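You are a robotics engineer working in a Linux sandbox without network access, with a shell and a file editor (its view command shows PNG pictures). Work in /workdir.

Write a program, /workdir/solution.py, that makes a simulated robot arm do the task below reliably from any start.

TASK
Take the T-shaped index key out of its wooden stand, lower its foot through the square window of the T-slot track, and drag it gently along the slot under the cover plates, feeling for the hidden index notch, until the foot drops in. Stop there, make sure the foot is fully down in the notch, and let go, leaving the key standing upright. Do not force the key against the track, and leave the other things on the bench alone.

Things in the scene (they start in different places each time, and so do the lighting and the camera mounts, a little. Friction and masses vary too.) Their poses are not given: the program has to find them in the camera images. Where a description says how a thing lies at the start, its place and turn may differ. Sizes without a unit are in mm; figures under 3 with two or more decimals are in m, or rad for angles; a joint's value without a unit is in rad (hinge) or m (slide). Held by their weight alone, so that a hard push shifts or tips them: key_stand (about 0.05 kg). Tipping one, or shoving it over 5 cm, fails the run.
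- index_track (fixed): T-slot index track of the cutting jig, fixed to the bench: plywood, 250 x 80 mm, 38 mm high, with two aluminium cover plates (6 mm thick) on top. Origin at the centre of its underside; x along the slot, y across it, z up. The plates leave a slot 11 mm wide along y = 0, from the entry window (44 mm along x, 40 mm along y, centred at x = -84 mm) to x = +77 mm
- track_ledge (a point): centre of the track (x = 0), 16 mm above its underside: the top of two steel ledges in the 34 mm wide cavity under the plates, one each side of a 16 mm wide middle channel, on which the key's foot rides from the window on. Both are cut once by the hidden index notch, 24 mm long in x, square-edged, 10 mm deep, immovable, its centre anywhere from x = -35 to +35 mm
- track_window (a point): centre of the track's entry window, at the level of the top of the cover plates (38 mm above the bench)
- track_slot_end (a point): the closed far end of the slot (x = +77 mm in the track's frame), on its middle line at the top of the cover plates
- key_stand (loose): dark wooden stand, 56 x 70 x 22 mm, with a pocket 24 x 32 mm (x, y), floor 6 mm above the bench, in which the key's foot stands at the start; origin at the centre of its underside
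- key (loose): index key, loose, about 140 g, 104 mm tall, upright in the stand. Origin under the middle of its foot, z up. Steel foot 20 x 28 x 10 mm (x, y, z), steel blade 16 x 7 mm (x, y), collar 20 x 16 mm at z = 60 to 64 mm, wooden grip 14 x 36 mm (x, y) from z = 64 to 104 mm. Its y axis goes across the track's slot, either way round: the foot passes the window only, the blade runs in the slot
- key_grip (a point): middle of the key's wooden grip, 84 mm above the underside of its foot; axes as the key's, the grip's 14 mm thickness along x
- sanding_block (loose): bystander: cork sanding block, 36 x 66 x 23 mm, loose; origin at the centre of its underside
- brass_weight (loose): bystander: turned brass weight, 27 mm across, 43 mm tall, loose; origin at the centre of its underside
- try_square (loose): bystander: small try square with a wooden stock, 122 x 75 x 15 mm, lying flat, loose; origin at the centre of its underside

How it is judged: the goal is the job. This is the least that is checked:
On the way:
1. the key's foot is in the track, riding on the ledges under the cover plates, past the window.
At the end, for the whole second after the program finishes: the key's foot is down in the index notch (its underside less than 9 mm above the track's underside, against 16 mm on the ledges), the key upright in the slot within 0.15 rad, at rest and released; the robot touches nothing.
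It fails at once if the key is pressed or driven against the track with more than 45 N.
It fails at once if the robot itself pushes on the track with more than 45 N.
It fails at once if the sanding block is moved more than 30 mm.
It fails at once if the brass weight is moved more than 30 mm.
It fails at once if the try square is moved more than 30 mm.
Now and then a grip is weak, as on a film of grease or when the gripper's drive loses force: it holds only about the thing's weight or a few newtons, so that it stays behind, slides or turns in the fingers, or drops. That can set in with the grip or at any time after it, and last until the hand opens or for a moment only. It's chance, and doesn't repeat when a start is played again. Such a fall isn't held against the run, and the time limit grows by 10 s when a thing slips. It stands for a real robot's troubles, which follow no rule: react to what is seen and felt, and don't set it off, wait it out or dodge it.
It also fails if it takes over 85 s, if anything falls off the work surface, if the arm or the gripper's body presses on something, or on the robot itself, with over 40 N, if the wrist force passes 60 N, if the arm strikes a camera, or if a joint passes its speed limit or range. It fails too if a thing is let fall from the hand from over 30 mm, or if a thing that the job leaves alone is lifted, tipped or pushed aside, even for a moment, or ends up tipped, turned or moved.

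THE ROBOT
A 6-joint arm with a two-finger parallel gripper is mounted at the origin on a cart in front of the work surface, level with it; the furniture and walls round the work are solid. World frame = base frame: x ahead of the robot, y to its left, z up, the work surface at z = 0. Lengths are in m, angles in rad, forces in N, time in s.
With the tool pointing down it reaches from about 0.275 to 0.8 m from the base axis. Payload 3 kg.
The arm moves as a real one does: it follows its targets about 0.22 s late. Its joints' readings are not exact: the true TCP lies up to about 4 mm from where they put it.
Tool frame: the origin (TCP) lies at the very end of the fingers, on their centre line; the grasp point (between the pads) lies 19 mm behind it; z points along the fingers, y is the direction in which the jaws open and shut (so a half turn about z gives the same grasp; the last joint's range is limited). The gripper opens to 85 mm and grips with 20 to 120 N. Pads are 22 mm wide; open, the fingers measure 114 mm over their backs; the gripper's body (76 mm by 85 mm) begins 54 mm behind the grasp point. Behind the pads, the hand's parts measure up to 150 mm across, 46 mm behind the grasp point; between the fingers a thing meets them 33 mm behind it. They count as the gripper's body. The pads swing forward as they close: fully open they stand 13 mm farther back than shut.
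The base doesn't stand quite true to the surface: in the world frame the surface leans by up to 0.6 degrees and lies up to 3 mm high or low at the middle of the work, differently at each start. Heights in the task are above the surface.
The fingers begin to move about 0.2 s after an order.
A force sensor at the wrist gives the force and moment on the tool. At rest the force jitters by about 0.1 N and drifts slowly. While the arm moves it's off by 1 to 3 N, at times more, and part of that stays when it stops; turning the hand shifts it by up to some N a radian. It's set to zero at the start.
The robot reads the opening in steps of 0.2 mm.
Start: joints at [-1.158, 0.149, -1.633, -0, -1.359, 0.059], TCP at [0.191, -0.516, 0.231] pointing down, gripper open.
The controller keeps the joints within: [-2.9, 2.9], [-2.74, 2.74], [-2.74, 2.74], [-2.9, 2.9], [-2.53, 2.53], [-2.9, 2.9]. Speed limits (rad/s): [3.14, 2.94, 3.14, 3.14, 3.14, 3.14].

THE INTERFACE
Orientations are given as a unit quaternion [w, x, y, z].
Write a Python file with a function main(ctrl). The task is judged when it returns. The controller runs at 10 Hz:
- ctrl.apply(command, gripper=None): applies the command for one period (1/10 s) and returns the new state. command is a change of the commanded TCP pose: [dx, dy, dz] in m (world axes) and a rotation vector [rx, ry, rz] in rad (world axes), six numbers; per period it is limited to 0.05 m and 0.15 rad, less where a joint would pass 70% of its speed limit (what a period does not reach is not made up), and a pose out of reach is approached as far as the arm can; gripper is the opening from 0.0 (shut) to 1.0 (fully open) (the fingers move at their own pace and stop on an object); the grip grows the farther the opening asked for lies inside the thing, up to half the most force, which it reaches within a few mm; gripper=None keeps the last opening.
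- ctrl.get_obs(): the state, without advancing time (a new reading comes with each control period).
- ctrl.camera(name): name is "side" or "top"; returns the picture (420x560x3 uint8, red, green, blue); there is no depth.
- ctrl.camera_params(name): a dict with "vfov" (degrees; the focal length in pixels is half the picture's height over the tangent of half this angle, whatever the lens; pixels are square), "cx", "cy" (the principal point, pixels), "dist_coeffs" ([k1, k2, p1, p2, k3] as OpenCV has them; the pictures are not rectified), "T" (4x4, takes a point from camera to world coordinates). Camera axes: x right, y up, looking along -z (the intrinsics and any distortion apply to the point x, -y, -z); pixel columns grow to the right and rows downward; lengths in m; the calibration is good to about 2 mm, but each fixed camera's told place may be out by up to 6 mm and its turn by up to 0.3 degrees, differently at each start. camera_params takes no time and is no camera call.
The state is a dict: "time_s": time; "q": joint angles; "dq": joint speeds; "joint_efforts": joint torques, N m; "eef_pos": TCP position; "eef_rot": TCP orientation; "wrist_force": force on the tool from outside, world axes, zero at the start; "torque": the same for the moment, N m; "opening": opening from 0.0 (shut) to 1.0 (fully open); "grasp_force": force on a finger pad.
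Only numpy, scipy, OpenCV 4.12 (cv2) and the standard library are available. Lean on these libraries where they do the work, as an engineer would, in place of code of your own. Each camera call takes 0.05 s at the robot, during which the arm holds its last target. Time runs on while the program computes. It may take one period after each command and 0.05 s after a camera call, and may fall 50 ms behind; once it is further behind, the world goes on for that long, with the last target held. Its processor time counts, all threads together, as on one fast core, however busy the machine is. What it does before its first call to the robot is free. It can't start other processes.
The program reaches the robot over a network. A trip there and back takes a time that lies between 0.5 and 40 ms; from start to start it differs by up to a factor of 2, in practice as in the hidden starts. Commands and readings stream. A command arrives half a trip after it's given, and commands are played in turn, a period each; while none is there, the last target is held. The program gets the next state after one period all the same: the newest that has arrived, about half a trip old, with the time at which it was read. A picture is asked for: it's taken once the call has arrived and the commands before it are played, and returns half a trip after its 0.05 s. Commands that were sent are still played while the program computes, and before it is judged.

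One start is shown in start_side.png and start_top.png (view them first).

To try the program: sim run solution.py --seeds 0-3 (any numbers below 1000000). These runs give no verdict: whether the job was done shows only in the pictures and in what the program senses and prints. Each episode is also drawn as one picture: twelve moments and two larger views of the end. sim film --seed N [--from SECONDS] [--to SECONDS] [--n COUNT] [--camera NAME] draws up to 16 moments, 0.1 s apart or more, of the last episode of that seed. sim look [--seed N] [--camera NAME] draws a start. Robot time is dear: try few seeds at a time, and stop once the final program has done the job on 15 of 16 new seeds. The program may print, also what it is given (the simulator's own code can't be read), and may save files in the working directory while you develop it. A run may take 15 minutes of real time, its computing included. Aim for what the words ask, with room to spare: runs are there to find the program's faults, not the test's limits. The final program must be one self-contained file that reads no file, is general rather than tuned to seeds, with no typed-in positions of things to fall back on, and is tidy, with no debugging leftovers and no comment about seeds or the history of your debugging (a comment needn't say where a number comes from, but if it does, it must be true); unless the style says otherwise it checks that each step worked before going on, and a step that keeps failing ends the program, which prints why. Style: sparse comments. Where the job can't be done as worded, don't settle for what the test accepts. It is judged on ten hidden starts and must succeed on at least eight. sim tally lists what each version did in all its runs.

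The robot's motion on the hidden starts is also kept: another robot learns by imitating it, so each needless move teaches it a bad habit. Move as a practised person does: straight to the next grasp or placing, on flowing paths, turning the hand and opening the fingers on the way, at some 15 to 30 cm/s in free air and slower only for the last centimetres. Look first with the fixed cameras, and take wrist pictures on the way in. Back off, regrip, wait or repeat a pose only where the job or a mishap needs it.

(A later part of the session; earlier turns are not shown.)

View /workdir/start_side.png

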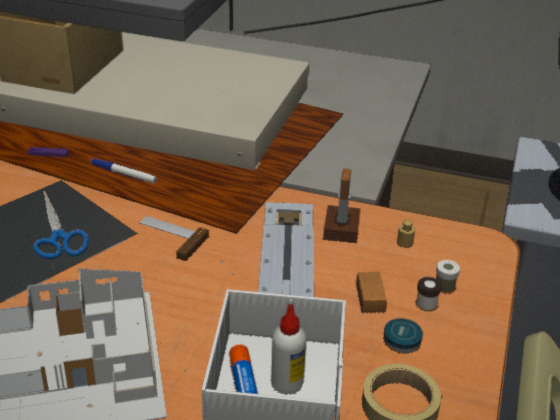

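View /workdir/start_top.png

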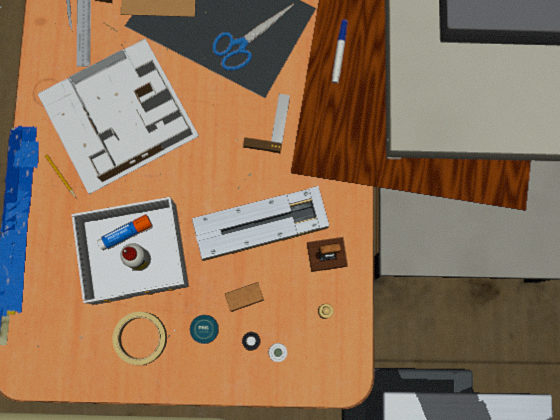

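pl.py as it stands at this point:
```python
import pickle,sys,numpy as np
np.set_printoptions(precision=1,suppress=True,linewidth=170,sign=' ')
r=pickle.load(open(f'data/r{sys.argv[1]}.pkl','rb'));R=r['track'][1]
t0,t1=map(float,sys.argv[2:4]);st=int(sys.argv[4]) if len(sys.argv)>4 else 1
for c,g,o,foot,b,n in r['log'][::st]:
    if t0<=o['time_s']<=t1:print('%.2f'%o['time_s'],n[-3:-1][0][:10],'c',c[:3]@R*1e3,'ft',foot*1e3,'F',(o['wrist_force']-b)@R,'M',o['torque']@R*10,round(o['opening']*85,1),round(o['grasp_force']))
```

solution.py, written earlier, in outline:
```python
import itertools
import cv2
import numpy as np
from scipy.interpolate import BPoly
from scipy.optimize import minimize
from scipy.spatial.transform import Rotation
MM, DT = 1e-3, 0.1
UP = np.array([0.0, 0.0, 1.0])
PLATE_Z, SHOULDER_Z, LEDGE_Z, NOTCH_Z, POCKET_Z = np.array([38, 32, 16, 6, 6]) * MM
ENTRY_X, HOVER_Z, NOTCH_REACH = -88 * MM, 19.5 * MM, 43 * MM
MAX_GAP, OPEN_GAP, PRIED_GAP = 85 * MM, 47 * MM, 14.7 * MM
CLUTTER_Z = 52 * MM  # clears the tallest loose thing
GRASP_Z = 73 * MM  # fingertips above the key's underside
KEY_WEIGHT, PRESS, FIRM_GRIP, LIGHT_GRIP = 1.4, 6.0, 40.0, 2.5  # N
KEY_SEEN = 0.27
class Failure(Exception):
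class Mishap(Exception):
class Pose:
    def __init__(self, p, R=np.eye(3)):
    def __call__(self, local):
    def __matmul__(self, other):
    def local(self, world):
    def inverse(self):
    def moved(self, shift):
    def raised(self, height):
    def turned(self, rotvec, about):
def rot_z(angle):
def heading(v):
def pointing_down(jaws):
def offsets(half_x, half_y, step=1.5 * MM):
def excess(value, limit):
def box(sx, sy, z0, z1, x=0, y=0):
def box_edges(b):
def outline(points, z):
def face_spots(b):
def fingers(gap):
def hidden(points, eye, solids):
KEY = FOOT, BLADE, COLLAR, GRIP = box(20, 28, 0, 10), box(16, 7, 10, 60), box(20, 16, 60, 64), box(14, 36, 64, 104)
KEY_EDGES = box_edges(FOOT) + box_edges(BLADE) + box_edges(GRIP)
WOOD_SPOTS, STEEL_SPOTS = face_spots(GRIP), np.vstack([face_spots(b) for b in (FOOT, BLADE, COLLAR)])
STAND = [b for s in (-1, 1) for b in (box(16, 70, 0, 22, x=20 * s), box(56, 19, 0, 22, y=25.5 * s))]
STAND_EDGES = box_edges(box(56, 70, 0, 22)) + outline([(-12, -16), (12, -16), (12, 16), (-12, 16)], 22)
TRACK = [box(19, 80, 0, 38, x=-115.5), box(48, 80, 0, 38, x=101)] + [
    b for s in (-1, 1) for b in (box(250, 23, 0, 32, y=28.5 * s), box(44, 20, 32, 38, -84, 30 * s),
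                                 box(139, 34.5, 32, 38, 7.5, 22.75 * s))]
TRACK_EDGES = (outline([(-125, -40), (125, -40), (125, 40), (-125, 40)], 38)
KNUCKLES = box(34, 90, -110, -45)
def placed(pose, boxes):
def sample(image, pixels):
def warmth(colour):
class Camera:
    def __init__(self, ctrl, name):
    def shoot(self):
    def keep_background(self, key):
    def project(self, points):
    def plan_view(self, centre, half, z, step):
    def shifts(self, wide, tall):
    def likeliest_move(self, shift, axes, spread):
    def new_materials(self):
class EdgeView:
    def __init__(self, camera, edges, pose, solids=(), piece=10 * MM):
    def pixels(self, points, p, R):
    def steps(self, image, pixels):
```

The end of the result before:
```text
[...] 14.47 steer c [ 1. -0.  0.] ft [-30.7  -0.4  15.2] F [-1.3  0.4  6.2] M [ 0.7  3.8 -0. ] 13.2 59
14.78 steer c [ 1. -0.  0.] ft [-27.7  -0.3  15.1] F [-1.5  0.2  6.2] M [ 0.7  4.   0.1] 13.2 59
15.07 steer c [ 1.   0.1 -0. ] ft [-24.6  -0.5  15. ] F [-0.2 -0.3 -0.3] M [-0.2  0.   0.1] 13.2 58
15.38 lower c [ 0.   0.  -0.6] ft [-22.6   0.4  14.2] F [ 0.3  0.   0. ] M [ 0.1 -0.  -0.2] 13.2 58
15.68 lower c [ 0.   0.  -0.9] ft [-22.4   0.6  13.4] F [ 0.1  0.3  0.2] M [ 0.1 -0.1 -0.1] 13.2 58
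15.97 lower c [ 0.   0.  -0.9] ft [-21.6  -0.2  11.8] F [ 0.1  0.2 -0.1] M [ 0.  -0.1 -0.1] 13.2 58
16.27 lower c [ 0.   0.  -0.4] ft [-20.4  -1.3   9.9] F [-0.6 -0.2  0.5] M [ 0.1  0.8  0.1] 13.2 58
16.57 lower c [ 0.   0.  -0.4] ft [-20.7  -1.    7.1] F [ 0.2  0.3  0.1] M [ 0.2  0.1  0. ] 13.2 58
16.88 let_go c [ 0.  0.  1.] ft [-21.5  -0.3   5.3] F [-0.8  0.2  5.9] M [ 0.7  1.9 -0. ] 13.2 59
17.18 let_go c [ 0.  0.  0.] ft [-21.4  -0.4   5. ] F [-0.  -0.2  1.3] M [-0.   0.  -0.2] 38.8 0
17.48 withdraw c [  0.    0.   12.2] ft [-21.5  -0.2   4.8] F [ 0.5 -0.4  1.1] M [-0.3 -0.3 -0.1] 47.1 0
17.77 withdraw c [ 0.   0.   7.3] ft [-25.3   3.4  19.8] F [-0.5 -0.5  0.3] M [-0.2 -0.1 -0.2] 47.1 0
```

```bash
cd /workdir && cat > ov.py <<'E'
import solution as S,numpy as np,pickle,sys,cv2
from scipy.spatial.transform import Rotation
r=pickle.load(open(f'data/r{sys.argv[1]}.pkl','rb'))
class C:
    def camera(s,n): return [x for x in r['shots'] if x[0]==n][0][1]
    def camera_params(s,n): return r['cp'][n]
    def get_obs(s): return r['shots'][0][2]
j=S.Job(C());j.survey()
def crop(cam,im,c,edges):
    k=6;u,v=cam.project(c).round().astype(int);u0,v0=max(u-35,0),max(v-45,0)
    o=cv2.resize(im[v0:v0+90,u0:u0+70,::-1],None,fx=k,fy=k,interpolation=cv2.INTER_CUBIC);o=np.uint8(255*(o/255.)**.7)
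    for a,b in edges:
        p=(cam.project(np.array([a,b]))-[u0,v0]+.5)*k
        cv2.line(o,*map(tuple,p.round().astype(int)),(0,255,0),1)
    return cv2.copyMakeBorder(o,0,540-o.shape[0],0,420-o.shape[1],0)
E=[(j.stand(a),j.stand(b)) for a,b in S.STAND_EDGES]+[(j.key(a),j.key(b)) for a,b in S.KEY_EDGES]
ims=[crop(j.top,C().camera('top'),j.stand(.04*S.UP),E),crop(j.side,C().camera('side'),j.stand(.05*S.UP),E)]
for n,im,o,i in [x for x in r['shots'] if x[0]=='side'][1:5]:
    h=S.Pose(o['eef_pos']+np.array(eval(sys.argv[2]))*1e-3,Rotation.from_quat(np.roll(o['eef_rot'],-1)).as_matrix())
    ims.append(crop(j.side,im,h.p-.015*S.UP,[(h(a),h(b)) for x in S.fingers(o['opening']*.085) for a,b in S.box_edges(x)]))
cv2.imwrite('pics/z.png',np.vstack([np.hstack(ims[:3]),np.hstack(ims[3:6])]))
E
python3 ov.py 220255417 "[-3.3,-5.5,2.6]"
```

View /workdir/pics/z.png

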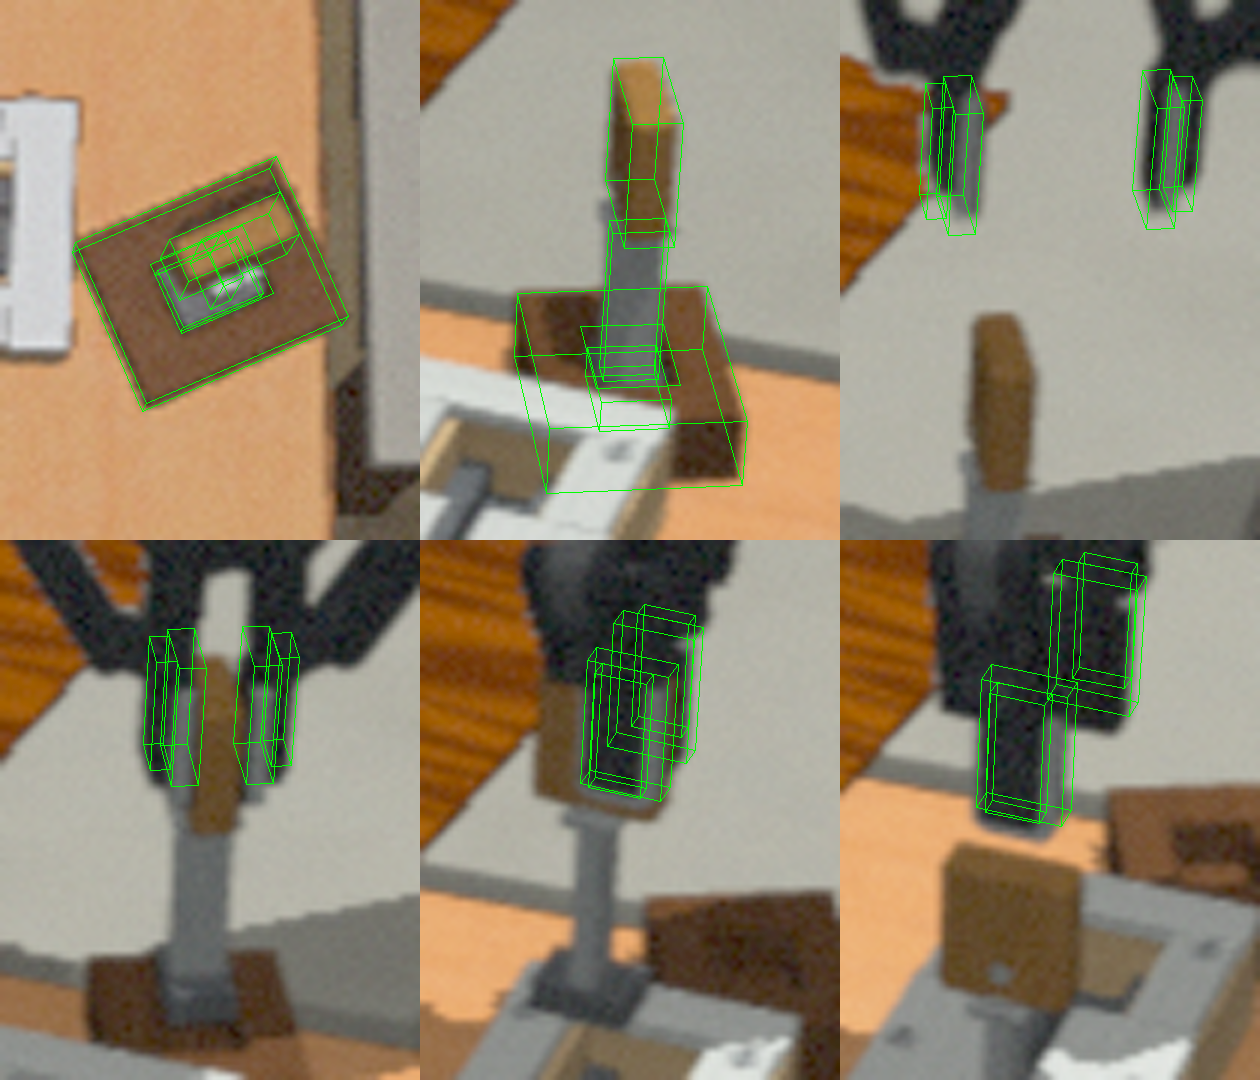

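```bash
cd /workdir && cat hook_drop.py; ls hook*; history | tail -1
```

```text

import sys as _s
_st={'n':0,'t':None}
def HOOK(j,g):
    f=_s._getframe(1);names=[]
    while f: names.append(f.f_code.co_name);f=f.f_back
    if 'at' not in _st: _st['at']=AT[int(abs(j.stand.p[0])*1e5)%len(AT)]
    if PHASE in names: _st['n']+=1
    if _st['n']==_st['at'] and _st['t'] is None: _st['t']=0;print('HOOK',PHASE,_st['at'],j.foot)
    if _st['t'] is not None and _st['t']<=DUR:
        _st['t']+=1
        if g is not None and g>0: _st['t']=999;return g
        return GAP/85 if _st['t']<=DUR else 0.0
    return g
hook_drop.py
```

```bash
cd /workdir && (cat solution.py rec.py hook_drop.py; echo "PHASE='carry';AT=[10,14];DUR=5;GAP=14.3") > dev2.py; sim run dev2.py --seeds 60-61 2>&1 | tail -60
```

```text
seed 60: ran (29.05 s, 1.73 s of it while the program computed)
  peaks (forces smoothed over 0.04 s; joint_speed as a share of its limit): {'wrist_N': 10.35, 'joint_speed': 0.41}
  printed:
    data/r220331573.pkl
    3.9 calibrate_hand [ 7.5 -6.2  4.4]
    6.4 see_held_key [-107.    70.4   33.1] z[ 0. -0.  1.] -> [-105.2   68.9   32.9] z[ 0. -0.  1.] False
    7.3 HOOK carry 10 [-0.09311783  0.03785485  0.05737094]
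    7.6 the grip went weak on the way
    8.6 see_held_key [-85.7   8.8  58.7] z[-0.    0.01  1.  ] -> [-81.8  14.9  37.5] z[-0.05 -0.14  0.99] True
    10.1 see_held_key [-92.6   2.   48.4] z[-0.   -0.02  1.  ] -> [-92.7   3.   51.6] z[-0.   -0.05  1.  ] True
    12.6 the key has shifted in the fingers
    14.4 see_standing_key [-85.1  -2.6  16. ] z[0. 0. 1.]
    26.3 index [-7.  -0.5  5.6]
    27.7 see_standing_key [-3.7 -1.4  6. ] z[0. 0. 1.]
    27.7 done: the key stands in the notch
seed 61: ran (31.05 s, 1.97 s of it while the program computed)
  peaks (forces smoothed over 0.04 s; joint_speed as a share of its limit): {'wrist_N': 7.67, 'joint_speed': 0.45}
  printed:
    data/r220327449.pkl
    3.9 calibrate_hand [ 3.6 -7.   4.6]
    5.6 the grip went weak
    6.0 see_standing_key [-172.    53.4    6. ] z[0. 0. 1.]
    8.1 see_held_key [-172.3   54.1   32.7] z[ 0. -0.  1.] -> [-170.8   55.5   32.5] z[ 0. -0.  1.] False
    9.4 HOOK carry 14 [-0.09997583  0.0012475   0.05927983]
    9.7 the grip went weak on the way
    10.8 see_held_key [-89.4   0.4  51.5] z[ 0. -0.  1.] -> [-89.4  -9.3  25.1] z[0.   0.13 0.99] True
    10.9 the key left the fingers
    11.3 see_standing_key None
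    14.9 search_for_key [-94.3  -2.6  15.3] z[ 0.   -0.01  1.  ]
    28.3 index [-17.7  -0.2   5.4]
    29.7 see_standing_key [-14.6   0.8   6. ] z[0. 0. 1.]
    29.7 done: the key stands in the notch
seed 60 drawn, picture: /workdir/pics/film_103_60.png
seed 61 drawn, picture: /workdir/pics/film_103_61.png
2 run
```

```bash
cd /workdir && md5sum solution.py && sim run solution.py --seeds 100-107 2>&1 | tail -70
```

```text
4ac3c081b7b9120237dcdfbb39016f62  solution.py
seed 100: ran (21.69 s, 0.23 s of it while the program computed)
  peaks (forces smoothed over 0.04 s; joint_speed as a share of its limit): {'wrist_N': 9.02, 'joint_speed': 0.4}
  printed:
    done: the key stands in the notch
seed 101: ran (18.92 s, 0.23 s of it while the program computed)
  peaks (forces smoothed over 0.04 s; joint_speed as a share of its limit): {'wrist_N': 6.69, 'joint_speed': 0.42}
  printed:
    done: the key stands in the notch
seed 102: ran (23.23 s, 0.22 s of it while the program computed)
  peaks (forces smoothed over 0.04 s; joint_speed as a share of its limit): {'wrist_N': 7.86, 'joint_speed': 0.44}
  printed:
    done: the key stands in the notch
seed 103: ran (49.28 s, 3.67 s of it while the program computed)
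  peaks (forces smoothed over 0.04 s; joint_speed as a share of its limit): {'wrist_N': 10.04, 'joint_speed': 0.4}
  printed:
    the grip went weak
    the key has shifted in the fingers
    done: the key stands in the notch
seed 104: ran (23.15 s, 0.19 s of it while the program computed)
  peaks (forces smoothed over 0.04 s; joint_speed as a share of its limit): {'wrist_N': 7.74, 'joint_speed': 0.4}
  printed:
    done: the key stands in the notch
seed 105: ran (22.75 s, 0.23 s of it while the program computed)
  peaks (forces smoothed over 0.04 s; joint_speed as a share of its limit): {'wrist_N': 10.05, 'joint_speed': 0.41}
  printed:
    done: the key stands in the notch
seed 106: ran (25.42 s, 0.23 s of it while the program computed)
  peaks (forces smoothed over 0.04 s; joint_speed as a share of its limit): {'wrist_N': 24.05, 'joint_speed': 0.41}
  printed:
    done: the key stands in the notch
seed 107: ran (21.4 s, 0.22 s of it while the program computed)
  peaks (forces smoothed over 0.04 s; joint_speed as a share of its limit): {'wrist_N': 7.93, 'joint_speed': 0.39}
  printed:
    done: the key stands in the notch
seed 100 drawn, picture: /workdir/pics/film_111_100.png
seed 101 drawn, picture: /workdir/pics/film_111_101.png
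seed 102 drawn, picture: /workdir/pics/film_111_102.png
seed 103 drawn, picture: /workdir/pics/film_111_103.png
seed 104 drawn, picture: /workdir/pics/film_111_104.png
seed 105 drawn, picture: /workdir/pics/film_111_105.png
seed 106 drawn, picture: /workdir/pics/film_111_106.png
seed 107 drawn, picture: /workdir/pics/film_111_107.png
8 run
```

View /workdir/pics/film_111_103.png

View /workdir/pics/film_111_106.png

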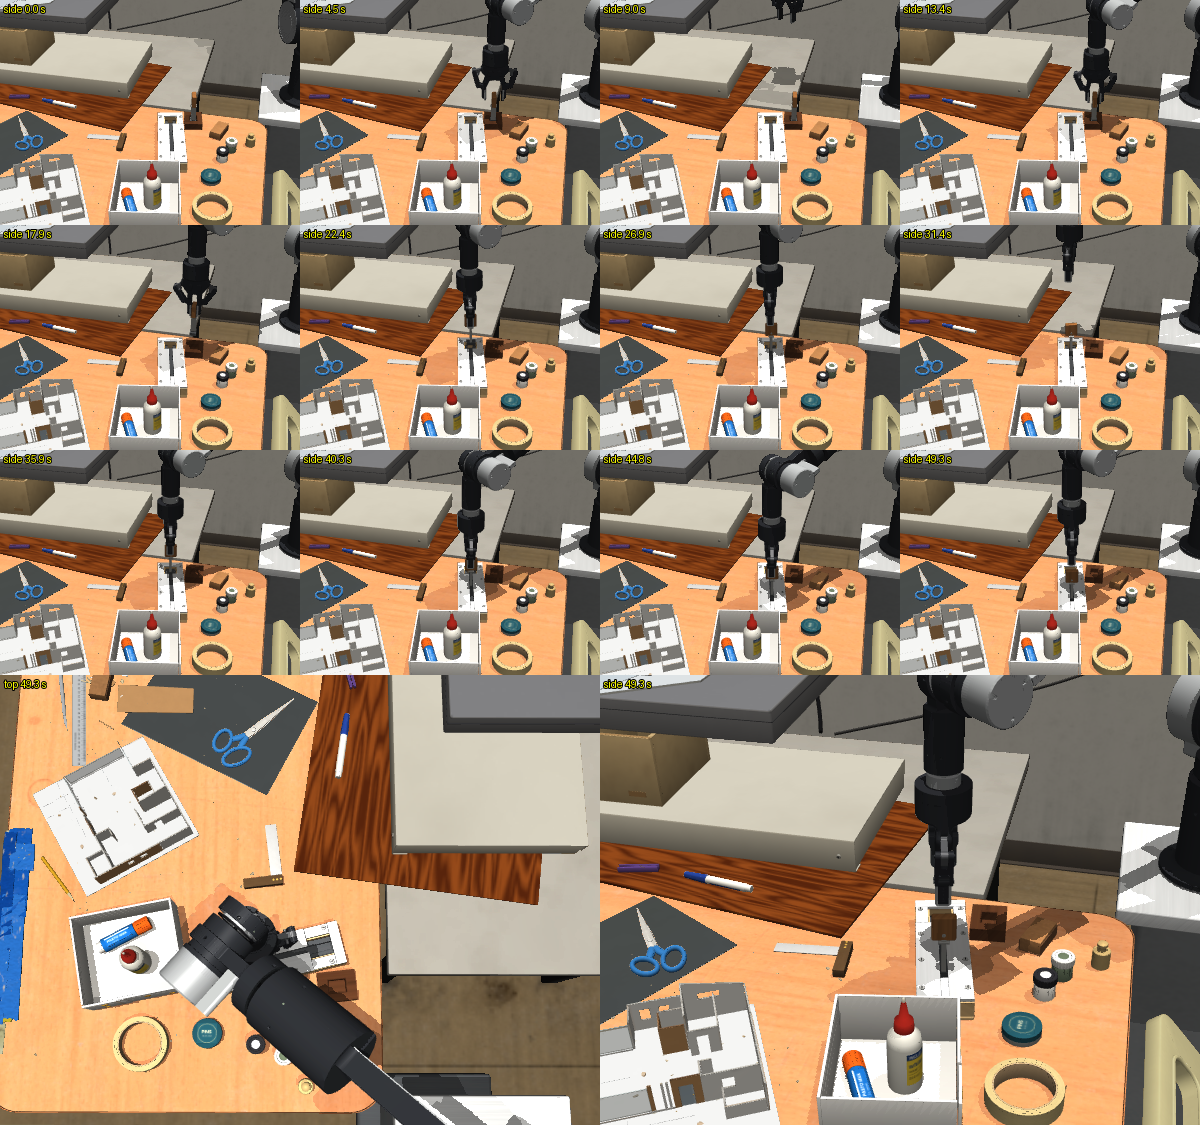

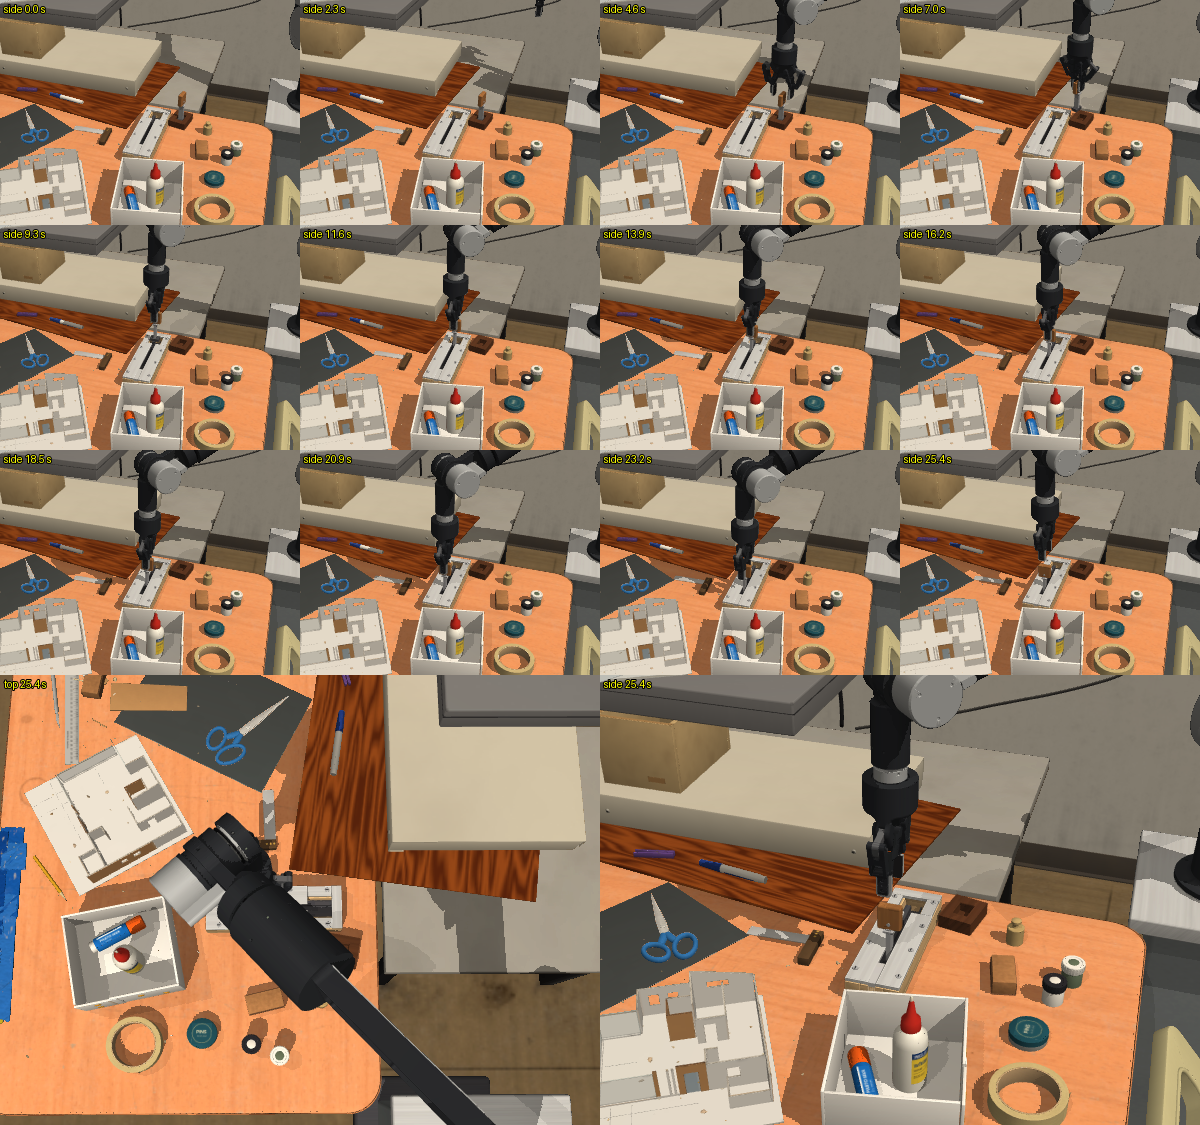

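```bash
cd /workdir && cp solution.py v_final1.py; cat solution.py rec.py > dev.py; sim run dev.py --seeds 103,106 2>&1 | tail -50; cat lat.py
```

```text
seed 103: ran (21.73 s, 3.56 s of it while the program computed)
  peaks (forces smoothed over 0.04 s; joint_speed as a share of its limit): {'wrist_N': 19.76, 'joint_speed': 0.69}
  printed:
    data/r220429267.pkl
    3.9 calibrate_hand [ 4.3 -0.3  0.9]
    6.7 see_held_key [-115.2   75.    32.6] z[ 0. -0.  1.] -> [-185.1   78.1   59.1] z[ 0.79 -0.04  0.62] True
    9.6 see_held_key [-102.7    8.    60.3] z[ 0.08 -0.08  0.99] -> [-85.8 -52.7  83.5] z[-0.06  0.73  0.68] True
    11.6 see_held_key [-100.1    7.8   48.3] z[-0.02 -0.    1.  ] -> [-100.1    7.    48.7] z[-0.02 -0.02  1.  ] True
    12.9 the foot stopped short of the ledges
    14.7 see_held_key [-99.5   4.9  50.5] z[-0.03 -0.01  1.  ] -> [-99.7   5.6  50.8] z[-0.03 -0.03  1.  ] True
    16.1 the foot stopped short of the ledges
    17.9 see_held_key [-100.     6.3   50.5] z[-0.03 -0.01  1.  ] -> [-100.     6.7   50.3] z[-0.03 -0.01  1.  ] True
    19.4 the foot stopped short of the ledges
    20.4 stopped: the foot does not pass the window
seed 106: ran (31.65 s, 0.27 s of it while the program computed)
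  peaks (forces smoothed over 0.04 s; joint_speed as a share of its limit): {'wrist_N': 13.97, 'joint_speed': 0.41}
  printed:
    data/r220430693.pkl
    4.0 calibrate_hand [-0.3 -6.   3.4]
    6.5 see_held_key [-118.4   76.1   32.5] z[-0. -0.  1.] -> [-117.7   77.    32.4] z[-0. -0.  1.] False
    8.3 see_held_key [-82.9   2.2  55.9] z[-0.01  0.    1.  ] -> [-83.6   3.3  56. ] z[-0.01  0.    1.  ] False
    20.3 the foot is not in the notch yet
    28.9 index [32.8 -0.4  7.1]
    30.2 see_standing_key [32.5  1.2  6. ] z[0. 0. 1.]
    30.2 done: the key stands in the notch
seed 103 drawn, picture: /workdir/pics/film_113_103.png
seed 106 drawn, picture: /workdir/pics/film_113_106.png
2 run
import pickle,glob,sys,numpy as np
np.set_printoptions(precision=1,suppress=True,linewidth=200)
for f in sorted(glob.glob('data/r*.pkl'))[-int(sys.argv[1]):]:
    r=pickle.load(open(f,'rb'));R=r['track'][1]
    L=[(foot*1e3,(o['wrist_force']-b)@R,n) for c,g,o,foot,b,n in r['log'] if {'enter','drag','lower'}&set(n)]
    if not L: continue
    P=np.array([l[0] for l in L]);F=np.array([l[1] for l in L])
    a=(P[:,2]<34)&(P[:,2]>30);b=(P[:,0]>-73)&(P[:,0]<-67);c=(abs(F[:,1])>1.2)&(P[:,2]<33)
    print(f,'shoulder y',P[a,1],'mouth y',P[b,1],'land x',P[np.argmax(F[:,2]>3),0].round(),'maxF',abs(F).max(0),'touch',[(int(p[0]),float(p[1].round(1)),float(x[1].round())) for p,x in zip(P[c],F[c])][:6])
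```

```bash
cd /workdir && python3 ov.py 220429267 "[4.3,-0.3,0.9]"; python3 pl.py 220430693 17.5 29 1
```

View /workdir/pics/z.png

```text
17.57 steer c [ 1.  0.  0.] ft [-2.6 -0.3 17. ] F [-1.3 -0.   6. ] M [ 0.5  2.7  0. ] 13.2 59
17.67 steer c [ 1.  0. -0.] ft [-1.6 -0.3 17. ] F [-1.5 -0.1  6.4] M [ 0.4  2.7  0.1] 13.2 59
17.77 steer c [ 1. -0.  0.] ft [-0.6 -0.3 17. ] F [-1.2  0.1  6.6] M [ 0.6  2.7  0. ] 13.2 59
17.87 steer c [ 1.  0.  0.] ft [ 0.4 -0.3 17. ] F [-1.2  0.1  6.3] M [ 0.5  2.7  0.2] 13.2 59
17.97 steer c [ 1. -0.  0.] ft [ 1.4 -0.3 17. ] F [-1.1  0.4  6.3] M [ 0.3  2.7  0.1] 13.2 59
18.07 steer c [ 1.  0.  0.] ft [ 2.4 -0.3 17. ] F [-1.2  0.   6.1] M [ 0.5  2.7  0.1] 13.2 59
18.17 steer c [ 1. -0.  0.] ft [ 3.4 -0.3 17. ] F [-1.2  0.2  6.3] M [ 0.5  2.9  0. ] 13.2 59
18.27 steer c [ 1.  0.  0.] ft [ 4.4 -0.3 17. ] F [-1.   0.2  6.3] M [ 0.5  2.7  0.2] 13.2 59
18.37 steer c [ 1. -0.  0.] ft [ 5.4 -0.3 17. ] F [-1.2  0.4  5.9] M [ 0.3  2.8  0.1] 13.2 59
18.47 steer c [ 1.  0. -0.] ft [ 6.4 -0.3 17. ] F [-1.1 -0.   5.8] M [ 0.4  2.5  0.1] 13.2 59
18.57 steer c [ 1.  0. -0.] ft [ 7.5 -0.3 17. ] F [-1.3  0.2  6.3] M [ 0.5  2.7  0.1] 13.2 59
18.67 steer c [ 1.  0.  0.] ft [ 8.4 -0.3 17. ] F [-1.4  0.2  6.1] M [ 0.5  2.8  0.2] 13.2 59
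18.77 steer c [ 1. -0.  0.] ft [ 9.4 -0.3 17. ] F [-0.7 -0.   6.4] M [ 0.5  2.7  0.1] 13.2 59
18.87 steer c [ 1. -0.  0.] ft [10.5 -0.3 17. ] F [-1.2  0.4  6.5] M [ 0.5  2.9  0. ] 13.2 59
18.97 steer c [ 1.  0.  0.] ft [11.5 -0.3 17. ] F [-1.4  0.5  6.4] M [ 0.4  2.9  0.2] 13.2 59
19.07 steer c [ 1.  0.  0.] ft [12.4 -0.3 17. ] F [-1.3  0.4  6.5] M [ 0.6  3.   0. ] 13.2 59
19.17 steer c [ 1. -0.  0.] ft [13.4 -0.3 17. ] F [-1.3 -0.2  6.1] M [ 0.6  3.   0.2] 13.2 59
19.27 steer c [ 1. -0.  0.] ft [14.4 -0.3 17. ] F [-1.3  0.1  5.7] M [ 0.4  3.   0.1] 13.2 59
19.37 steer c [ 1. -0. -0.] ft [15.4 -0.3 17. ] F [-1.4  0.3  5.8] M [ 0.4  3.1  0. ] 13.2 59
19.47 steer c [ 1. -0. -0.] ft [16.4 -0.3 17. ] F [-0.5 -0.1  3.8] M [-0.1  1.9  0. ] 13.2 59
19.57 steer c [ 1.  -0.  -0.1] ft [17.4 -0.2 17. ] F [-0.1  0.5 -0.2] M [ 0.2 -0.1  0. ] 13.2 58
19.67 lower c [ 0.   0.  -0.4] ft [ 18.1   0.2  17.1] F [-0.2  0.  -0.6] M [ 0.1  0.1  0.2] 13.2 58
19.77 lower c [ 0.   0.  -0.5] ft [ 19.2   0.2  17.4] F [-0.4  0.2  0. ] M [-0.  -0.1  0. ] 13.2 58
19.87 lower c [ 0.   0.  -0.6] ft [20.3 -0.1 17.9] F [-0.1  0.2  0.2] M [ 0.1  0.   0. ] 13.2 58
19.97 lower c [ 0.   0.  -0.7] ft [20.8 -0.3 18. ] F [ 0.1 -0.1  0.4] M [ 0.2 -0.1 -0. ] 13.2 58
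20.07 lower c [ 0.   0.  -0.8] ft [20.8 -0.2 17.8] F [ 0.2 -0.1  0.2] M [ 0.1  0.3  0. ] 13.2 58
20.17 lower c [ 0.   0.  -0.9] ft [20.8 -0.1 17.4] F [ 0.   0.3  3.8] M [ 0.3  0.1  0. ] 13.2 59
20.27 lower c [ 0.   0.  -0.9] ft [ 20.7   0.   17. ] F [-0.1  0.5  9.9] M [ 0.9  0.4  0.2] 13.2 60
20.37 back_up c [ 0.  0.  1.] ft [20.6 -0.  16.9] F [-1.2  1.5 12.6] M [ 3.5  3.2 -0.1] 13.2 60
20.47 back_up c [ 0.  0.  1.] ft [20.7 -0.1 16.9] F [-1.8  2.6 14.6] M [ 5.9  5.2 -0.2] 13.2 60
20.57 back_up c [ 0.  0.  1.] ft [20.8 -0.1 16.9] F [-1.8  2.5 14.7] M [ 5.9  5.1 -0.1] 13.2 60
20.67 back_up c [ 0.  0.  1.] ft [20.8 -0.2 16.9] F [-1.7  2.7 14.7] M [ 6.   5.3 -0.2] 13.2 60
20.77 back_up c [ 0.  0.  1.] ft [20.8 -0.1 16.9] F [-0.7  1.3  7.2] M [ 2.6  2.7  0. ] 13.2 60
20.87 back_up c [ 0.  0.  1.] ft [20.9 -0.3 17. ] F [-0.7  1.   5.5] M [ 1.8  2.1 -0. ] 13.2 59
20.97 back_up c [ 0.  0.  1.] ft [20.9 -0.3 17. ] F [-0.2  0.6  5.4] M [ 0.7  1.  -0. ] 13.2 59
21.07 back_up c [ 0.  0.  1.] ft [20.9 -0.3 17. ] F [ 0.2  0.1 -0. ] M [ 0. -0. -0.] 13.2 59
21.17 back_up c [ 0.  0. -3.] ft [ 20.5   0.2  17.1] F [ 0.1 -0.2 -0.2] M [ 0.2  0.   0. ] 13.2 59
21.27 back_up c [-1.5 -0.   0. ] ft [ 20.    0.7  17.3] F [ 0.1 -0.1 -0.1] M [ 0. -0.  0.] 13.2 59
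21.37 back_up c [-1.5 -0.   0. ] ft [ 20.    0.7  17.5] F [ 0.2  0.  -0.5] M [ 0.1 -0.   0.1] 13.2 59
21.47 back_up c [-1.5 -0.   0. ] ft [ 20.1   0.6  17.9] F [ 0.3  0.1 -0.2] M [ 0.  0. -0.] 13.2 59
21.57 back_up c [-1.5 -0.   0. ] ft [ 20.6   0.   19.6] F [ 0.7 -0.  -0.2] M [-0.1 -0.1  0. ] 13.2 59
21.67 back_up c [-1.5 -0.   0. ] ft [21.2 -0.6 21.5] F [ 0.1  0.1  0.1] M [ 0.  -0.   0.1] 13.2 59
21.77 back_up c [-1.5 -0.   0. ] ft [ 20.5   0.2  21.6] F [ 0.5  0.1 -0.1] M [ 0.2  0.  -0. ] 13.2 59
21.87 back_up c [-1.5 -0.   0. ] ft [ 19.3   1.4  20.4] F [ 0.2  0.2 -0.3] M [ 0.1 -0.  -0. ] 13.2 59
21.97 back_up c [-1.5 -0.   0. ] ft [ 16.8   1.5  19.7] F [ 0.3  0.1 -0.5] M [ 0. -0.  0.] 13.2 59
22.07 back_up c [-1.5 -0.   0. ] ft [ 14.3   0.9  19.4] F [ 0.   0.5 -0.3] M [ 0.1  0.1  0. ] 13.2 59
22.17 back_up c [-1.5 -0.   0. ] ft [ 12.1   0.4  19.3] F [-0.1  0.5  0.1] M [ 0.1  0.1  0. ] 13.2 59
22.27 back_up c [-1.5 -0.   0. ] ft [ 10.2   0.1  19.2] F [-0.2  0.  -0.1] M [ 0.   0.   0.1] 13.2 59
22.37 back_up c [-1.5 -0.   0. ] ft [  8.4   0.   19.1] F [ 0.2 -0.4 -0.1] M [-0.   0.1  0.1] 13.2 59
22.47 back_up c [-1.5 -0.   0. ] ft [ 6.9 -0.1 19.1] F [ 0.2  0.3 -0.1] M [-0.1  0.1 -0. ] 13.2 59
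22.57 back_up c [-1.5 -0.   0. ] ft [ 5.3 -0.  19.1] F [ 0.1  0.4 -0.4] M [ 0.  -0.1 -0. ] 13.2 59
22.67 back_up c [-1.5 -0.   0. ] ft [ 3.8 -0.  19. ] F [ 0.1  0.2  0. ] M [ 0. -0. -0.] 13.2 59
22.77 back_up c [-1.4 -0.   0. ] ft [ 2.3 -0.1 19.1] F [ 0.1  0.1  0.3] M [ 0.2 -0.   0. ] 13.2 59
22.87 back_up c [-1.1 -0.   0. ] ft [ 0.8 -0.  19. ] F [ 0.3  0.1  0.2] M [ 0.1 -0.   0. ] 13.2 59
22.97 back_up c [-0.8 -0.   0. ] ft [-0.7 -0.1 19. ] F [-0.1  0.2 -0. ] M [ 0.1  0.   0.1] 13.2 59
23.07 back_up c [-0.5 -0.   0. ] ft [-2.1 -0.1 19. ] F [-0.2  0.  -0.1] M [ 0.1  0.1  0.1] 13.2 59
23.17 back_up c [-0.2 -0.   0. ] ft [-3.2 -0.1 19.1] F [ 0.1  0.3 -0.3] M [ 0. -0. -0.] 13.2 59
23.27 back_up c [ 0.  0.  0.] ft [-4.1 -0.1 19. ] F [ 0.1  0.1 -0. ] M [ 0.   0.1  0. ] 13.2 59
23.37 back_up c [ 0.  0.  0.] ft [-4.6 -0.1 19.1] F [ 0.2  0.1  0.1] M [ 0.   0.2 -0. ] 13.2 59
23.47 back_up c [ 0.  0.  0.] ft [-4.9 -0.1 19.1] F [ 0.2  0.  -0.2] M [ 0.  0. -0.] 13.2 59
23.57 steer c [ 0.5  0.  -0.2] ft [-5.  -0.1 19. ] F [ 0.2  0.2 -0.2] M [ 0.1  0.1 -0. ] 13.2 59
23.67 steer c [ 0.8 -0.  -0.2] ft [-5.1 -0.1 19. ] F [ 0.   0.1  0.1] M [ 0.2  0.1 -0.1] 13.2 59
23.77 steer c [ 1.   0.  -0.2] ft [-5.1 -0.1 19. ] F [-0.1  0.  -0. ] M [ 0.   0.1 -0. ] 13.2 59
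23.87 steer c [ 1.   0.  -0.2] ft [-5.  -0.1 19. ] F [ 0.   0.1  0.1] M [ 0.   0.1  0. ] 13.2 59
23.97 steer c [ 1.   0.  -0.2] ft [-5.1 -0.1 19. ] F [ 0.   0.2  0. ] M [ 0.   0.  -0.1] 13.2 59
24.07 steer c [ 1.  -0.  -0.2] ft [-5.  -0.1 19. ] F [ 0.1  0.2  0. ] M [ 0.2 -0.   0.1] 13.2 59
24.17 steer c [ 1.   0.  -0.2] ft [-5.  -0.1 19. ] F [-0.4  0.4  0. ] M [ 0.1  0.2  0. ] 13.2 59
24.27 steer c [ 1.   0.2 -0.2] ft [-4.8 -0.5 19. ] F [-0.4 -0.2  0.5] M [-0.1  0.1 -0. ] 13.2 59
24.37 steer c [ 1.   0.4 -0.2] ft [-3.3 -1.2 18.6] F [ 0.1  0.4  0.1] M [-0.   0.1  0.1] 13.2 59
24.47 steer c [ 1.  -0.2 -0.2] ft [-1.2 -0.9 17.9] F [ 0.   0.5 -0. ] M [ 0.1 -0.  -0. ] 13.2 59
24.57 steer c [ 1.  -0.3 -0.2] ft [ 0.7 -0.3 17.3] F [-0.6  0.1  1.6] M [ 0.   0.9  0. ] 13.2 59
24.67 steer c [ 1.  -0.2 -0.2] ft [  2.2   0.2  17. ] F [-0.5  0.2  2.9] M [ 0.2  1.3 -0. ] 13.2 59
24.77 steer c [ 1.   0.1 -0.1] ft [  3.7   0.   17. ] F [-0.9  0.5  4.9] M [ 0.8  2.2  0.1] 13.2 59
24.87 steer c [ 1.   0.2 -0. ] ft [ 5.  -0.3 17. ] F [-1.1  0.5  7.2] M [ 1.1  3.4 -0.1] 13.2 59
24.97 steer c [ 1.   0.2  0. ] ft [ 6.2 -0.7 16.9] F [-1.6  0.3  8. ] M [ 0.7  3.8 -0. ] 13.2 60
25.07 steer c [ 1.   0.1  0.1] ft [ 7.3 -0.9 16.9] F [-1.6  0.2  7.8] M [ 0.5  3.9  0. ] 13.2 60
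25.17 steer c [ 1.   0.1  0. ] ft [ 8.4 -1.  17. ] F [-1.2 -0.1  8.1] M [ 0.4  3.7  0.1] 13.2 60
25.27 steer c [ 1.  -0.   0.1] ft [ 9.5 -1.  16.9] F [-1.6  0.   7.6] M [ 0.7  3.5  0.1] 13.2 60
25.37 steer c [ 1.  0.  0.] ft [10.7 -1.  17. ] F [-1.7  0.   7.4] M [ 0.8  3.4  0.1] 13.2 59
25.47 steer c [ 1.  0.  0.] ft [11.8 -1.1 17. ] F [-1.3  0.3  7.2] M [ 0.9  3.1  0.3] 13.2 59
25.57 steer c [ 1.  0.  0.] ft [13.  -1.2 17. ] F [-1.2 -0.1  7. ] M [ 0.9  2.8  0.2] 13.2 59
25.67 steer c [ 1.   0.1  0. ] ft [14.1 -1.3 17. ] F [-1.   0.4  6.7] M [ 1.2  2.6 -0. ] 13.2 59
25.77 steer c [ 1.   0.1  0. ] ft [15.3 -1.4 17. ] F [-0.4  0.5  6.3] M [ 1.2  2.5  0.2] 13.2 59
25.87 steer c [ 1.  0.  0.] ft [16.4 -1.5 17. ] F [-0.8  0.   6.1] M [ 1.3  2.7 -0.1] 13.2 59
25.97 steer c [ 1.   0.1  0. ] ft [17.5 -1.6 17. ] F [-1.   0.8  6.6] M [ 2.3  2.8  0.2] 13.2 59
26.07 steer c [ 1.  0.  0.] ft [18.7 -1.6 17. ] F [-1.2  1.7  7.1] M [ 3.9  3.2  0.2] 13.2 59
26.17 steer c [ 1.   0.1  0. ] ft [19.8 -1.7 17. ] F [-1.1  0.3  6.1] M [ 1.2  3.   0.1] 13.2 59
26.27 steer c [ 1.  -0.1  0. ] ft [20.7 -1.5 17. ] F [-1.2  0.6  6. ] M [ 1.4  2.4 -0. ] 13.2 59
26.37 steer c [ 1.  0.  0.] ft [21.8 -1.6 17. ] F [-0.4 -0.2  5.9] M [-0.3  2.   0. ] 13.2 59
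26.47 steer c [ 1.  -0.1 -0. ] ft [22.7 -1.4 17. ] F [-0.6 -0.   7. ] M [-0.   2.8  0. ] 13.2 59
26.57 steer c [ 1.  -0.2  0. ] ft [23.2 -0.9 17. ] F [-1.2  0.2  7. ] M [ 0.8  3.5  0. ] 13.2 59
26.67 steer c [ 1. -0.  0.] ft [24.1 -0.9 17. ] F [-1.8  0.5  7. ] M [ 0.8  3.8  0.1] 13.2 59
26.77 steer c [ 1.  0.  0.] ft [25.1 -1.  17. ] F [-1.4  0.2  7.1] M [ 0.7  4.   0.1] 13.2 59
26.87 steer c [ 1.  0.  0.] ft [26. -1. 17.] F [-1.4  0.2  6.8] M [ 0.3  4.   0.1] 13.2 59
26.97 steer c [ 1.  0.  0.] ft [27.  -1.1 17. ] F [-1.4  0.1  6.5] M [ 0.1  4.1 -0. ] 13.2 59
27.07 steer c [ 1.  0.  0.] ft [28.  -1.1 17. ] F [-1.1 -0.   6.2] M [ 0.   3.8 -0.1] 13.2 59
27.17 steer c [ 1. -0.  0.] ft [29.  -1.1 16.9] F [-0.5 -0.8  5.1] M [-1.5  3.1  0.1] 13.2 59
27.27 steer c [ 1.  -0.1 -0. ] ft [29.8 -0.8 16.9] F [ 0.7 -0.2  0.1] M [-0.1 -1.   0.2] 13.2 58
27.37 lower c [ 0.   0.  -0.4] ft [30.4 -0.2 16.6] F [-0.1  0.1  0.1] M [ 0.2  0.1  0.1] 13.2 58
27.47 lower c [ 0.   0.  -0.5] ft [ 30.8   0.6  15.9] F [-0.   0.   0.1] M [ 0.1 -0.1  0.1] 13.2 58
27.57 lower c [ 0.   0.  -0.6] ft [ 31.5   0.6  15.9] F [-0.1 -0.1  0.1] M [ 0.1  0.   0.1] 13.2 58
27.67 lower c [ 0.   0.  -0.7] ft [ 32.    0.5  15.9] F [-0.2  0.   0. ] M [ 0.1  0.2  0.1] 13.2 58
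27.77 lower c [ 0.   0.  -0.8] ft [ 32.    0.5  15.6] F [ 0.2  0.   0.1] M [ 0.  0.  0.] 13.2 58
27.87 lower c [ 0.   0.  -0.9] ft [ 31.9   0.7  15.2] F [-0.1  0.1  0.1] M [ 0.  -0.   0.1] 13.2 58
27.97 lower c [ 0.   0.  -0.9] ft [ 31.7   0.8  14.8] F [-0.2  0.2  0.1] M [ 0.  -0.   0.1] 13.2 58
28.07 lower c [ 0.   0.  -0.9] ft [ 31.6   1.   14.2] F [-0.   0.6 -0.1] M [ 0.2  0.4  0.1] 13.2 58
28.17 lower c [ 0.   0.  -0.9] ft [ 31.4   1.2  13.6] F [ 0.5 -0.3 -0. ] M [-0.1  0.1 -0.1] 13.2 58
28.27 lower c [ 0.   0.  -0.9] ft [ 32.2   0.3  13. ] F [ 0.2 -0.1 -0.4] M [ 0.1 -0.  -0. ] 13.2 58
28.37 lower c [ 0.   0.  -0.9] ft [32.8 -0.3 12.3] F [-1.5 -0.  -0.1] M [ 0.3  3.6  0.2] 13.2 58
28.47 lower c [-0.   0.  -0.9] ft [33.  -0.5 11.7] F [-3.  -0.2  0.4] M [ 0.4  7.4  0.4] 13.2 58
28.57 lower c [-0.1 -0.  -0.9] ft [33.1 -0.7 11. ] F [-3.7 -0.4  0.6] M [-0.4  8.8  0.5] 13.2 58
28.67 lower c [-0.1  0.  -0.9] ft [33.2 -0.8 10.2] F [-1.5 -0.2  0.4] M [ 0.   3.8  0.2] 13.2 59
28.77 lower c [ 0.   0.  -0.4] ft [33.  -0.6  8.6] F [ 0.4 -0.3  0.2] M [ 0.   0.2  0.2] 13.2 59
28.87 lower c [ 0.   0.  -0.4] ft [32.8 -0.4  7.3] F [-1.5  0.5 10.8] M [ 1.7  2.9  0.1] 13.2 60
28.97 let_go c [ 0.  0.  1.] ft [32.8 -0.4  7.1] F [-1.7  0.7 10.8] M [ 2.   3.6 -0.1] 13.2 60
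```

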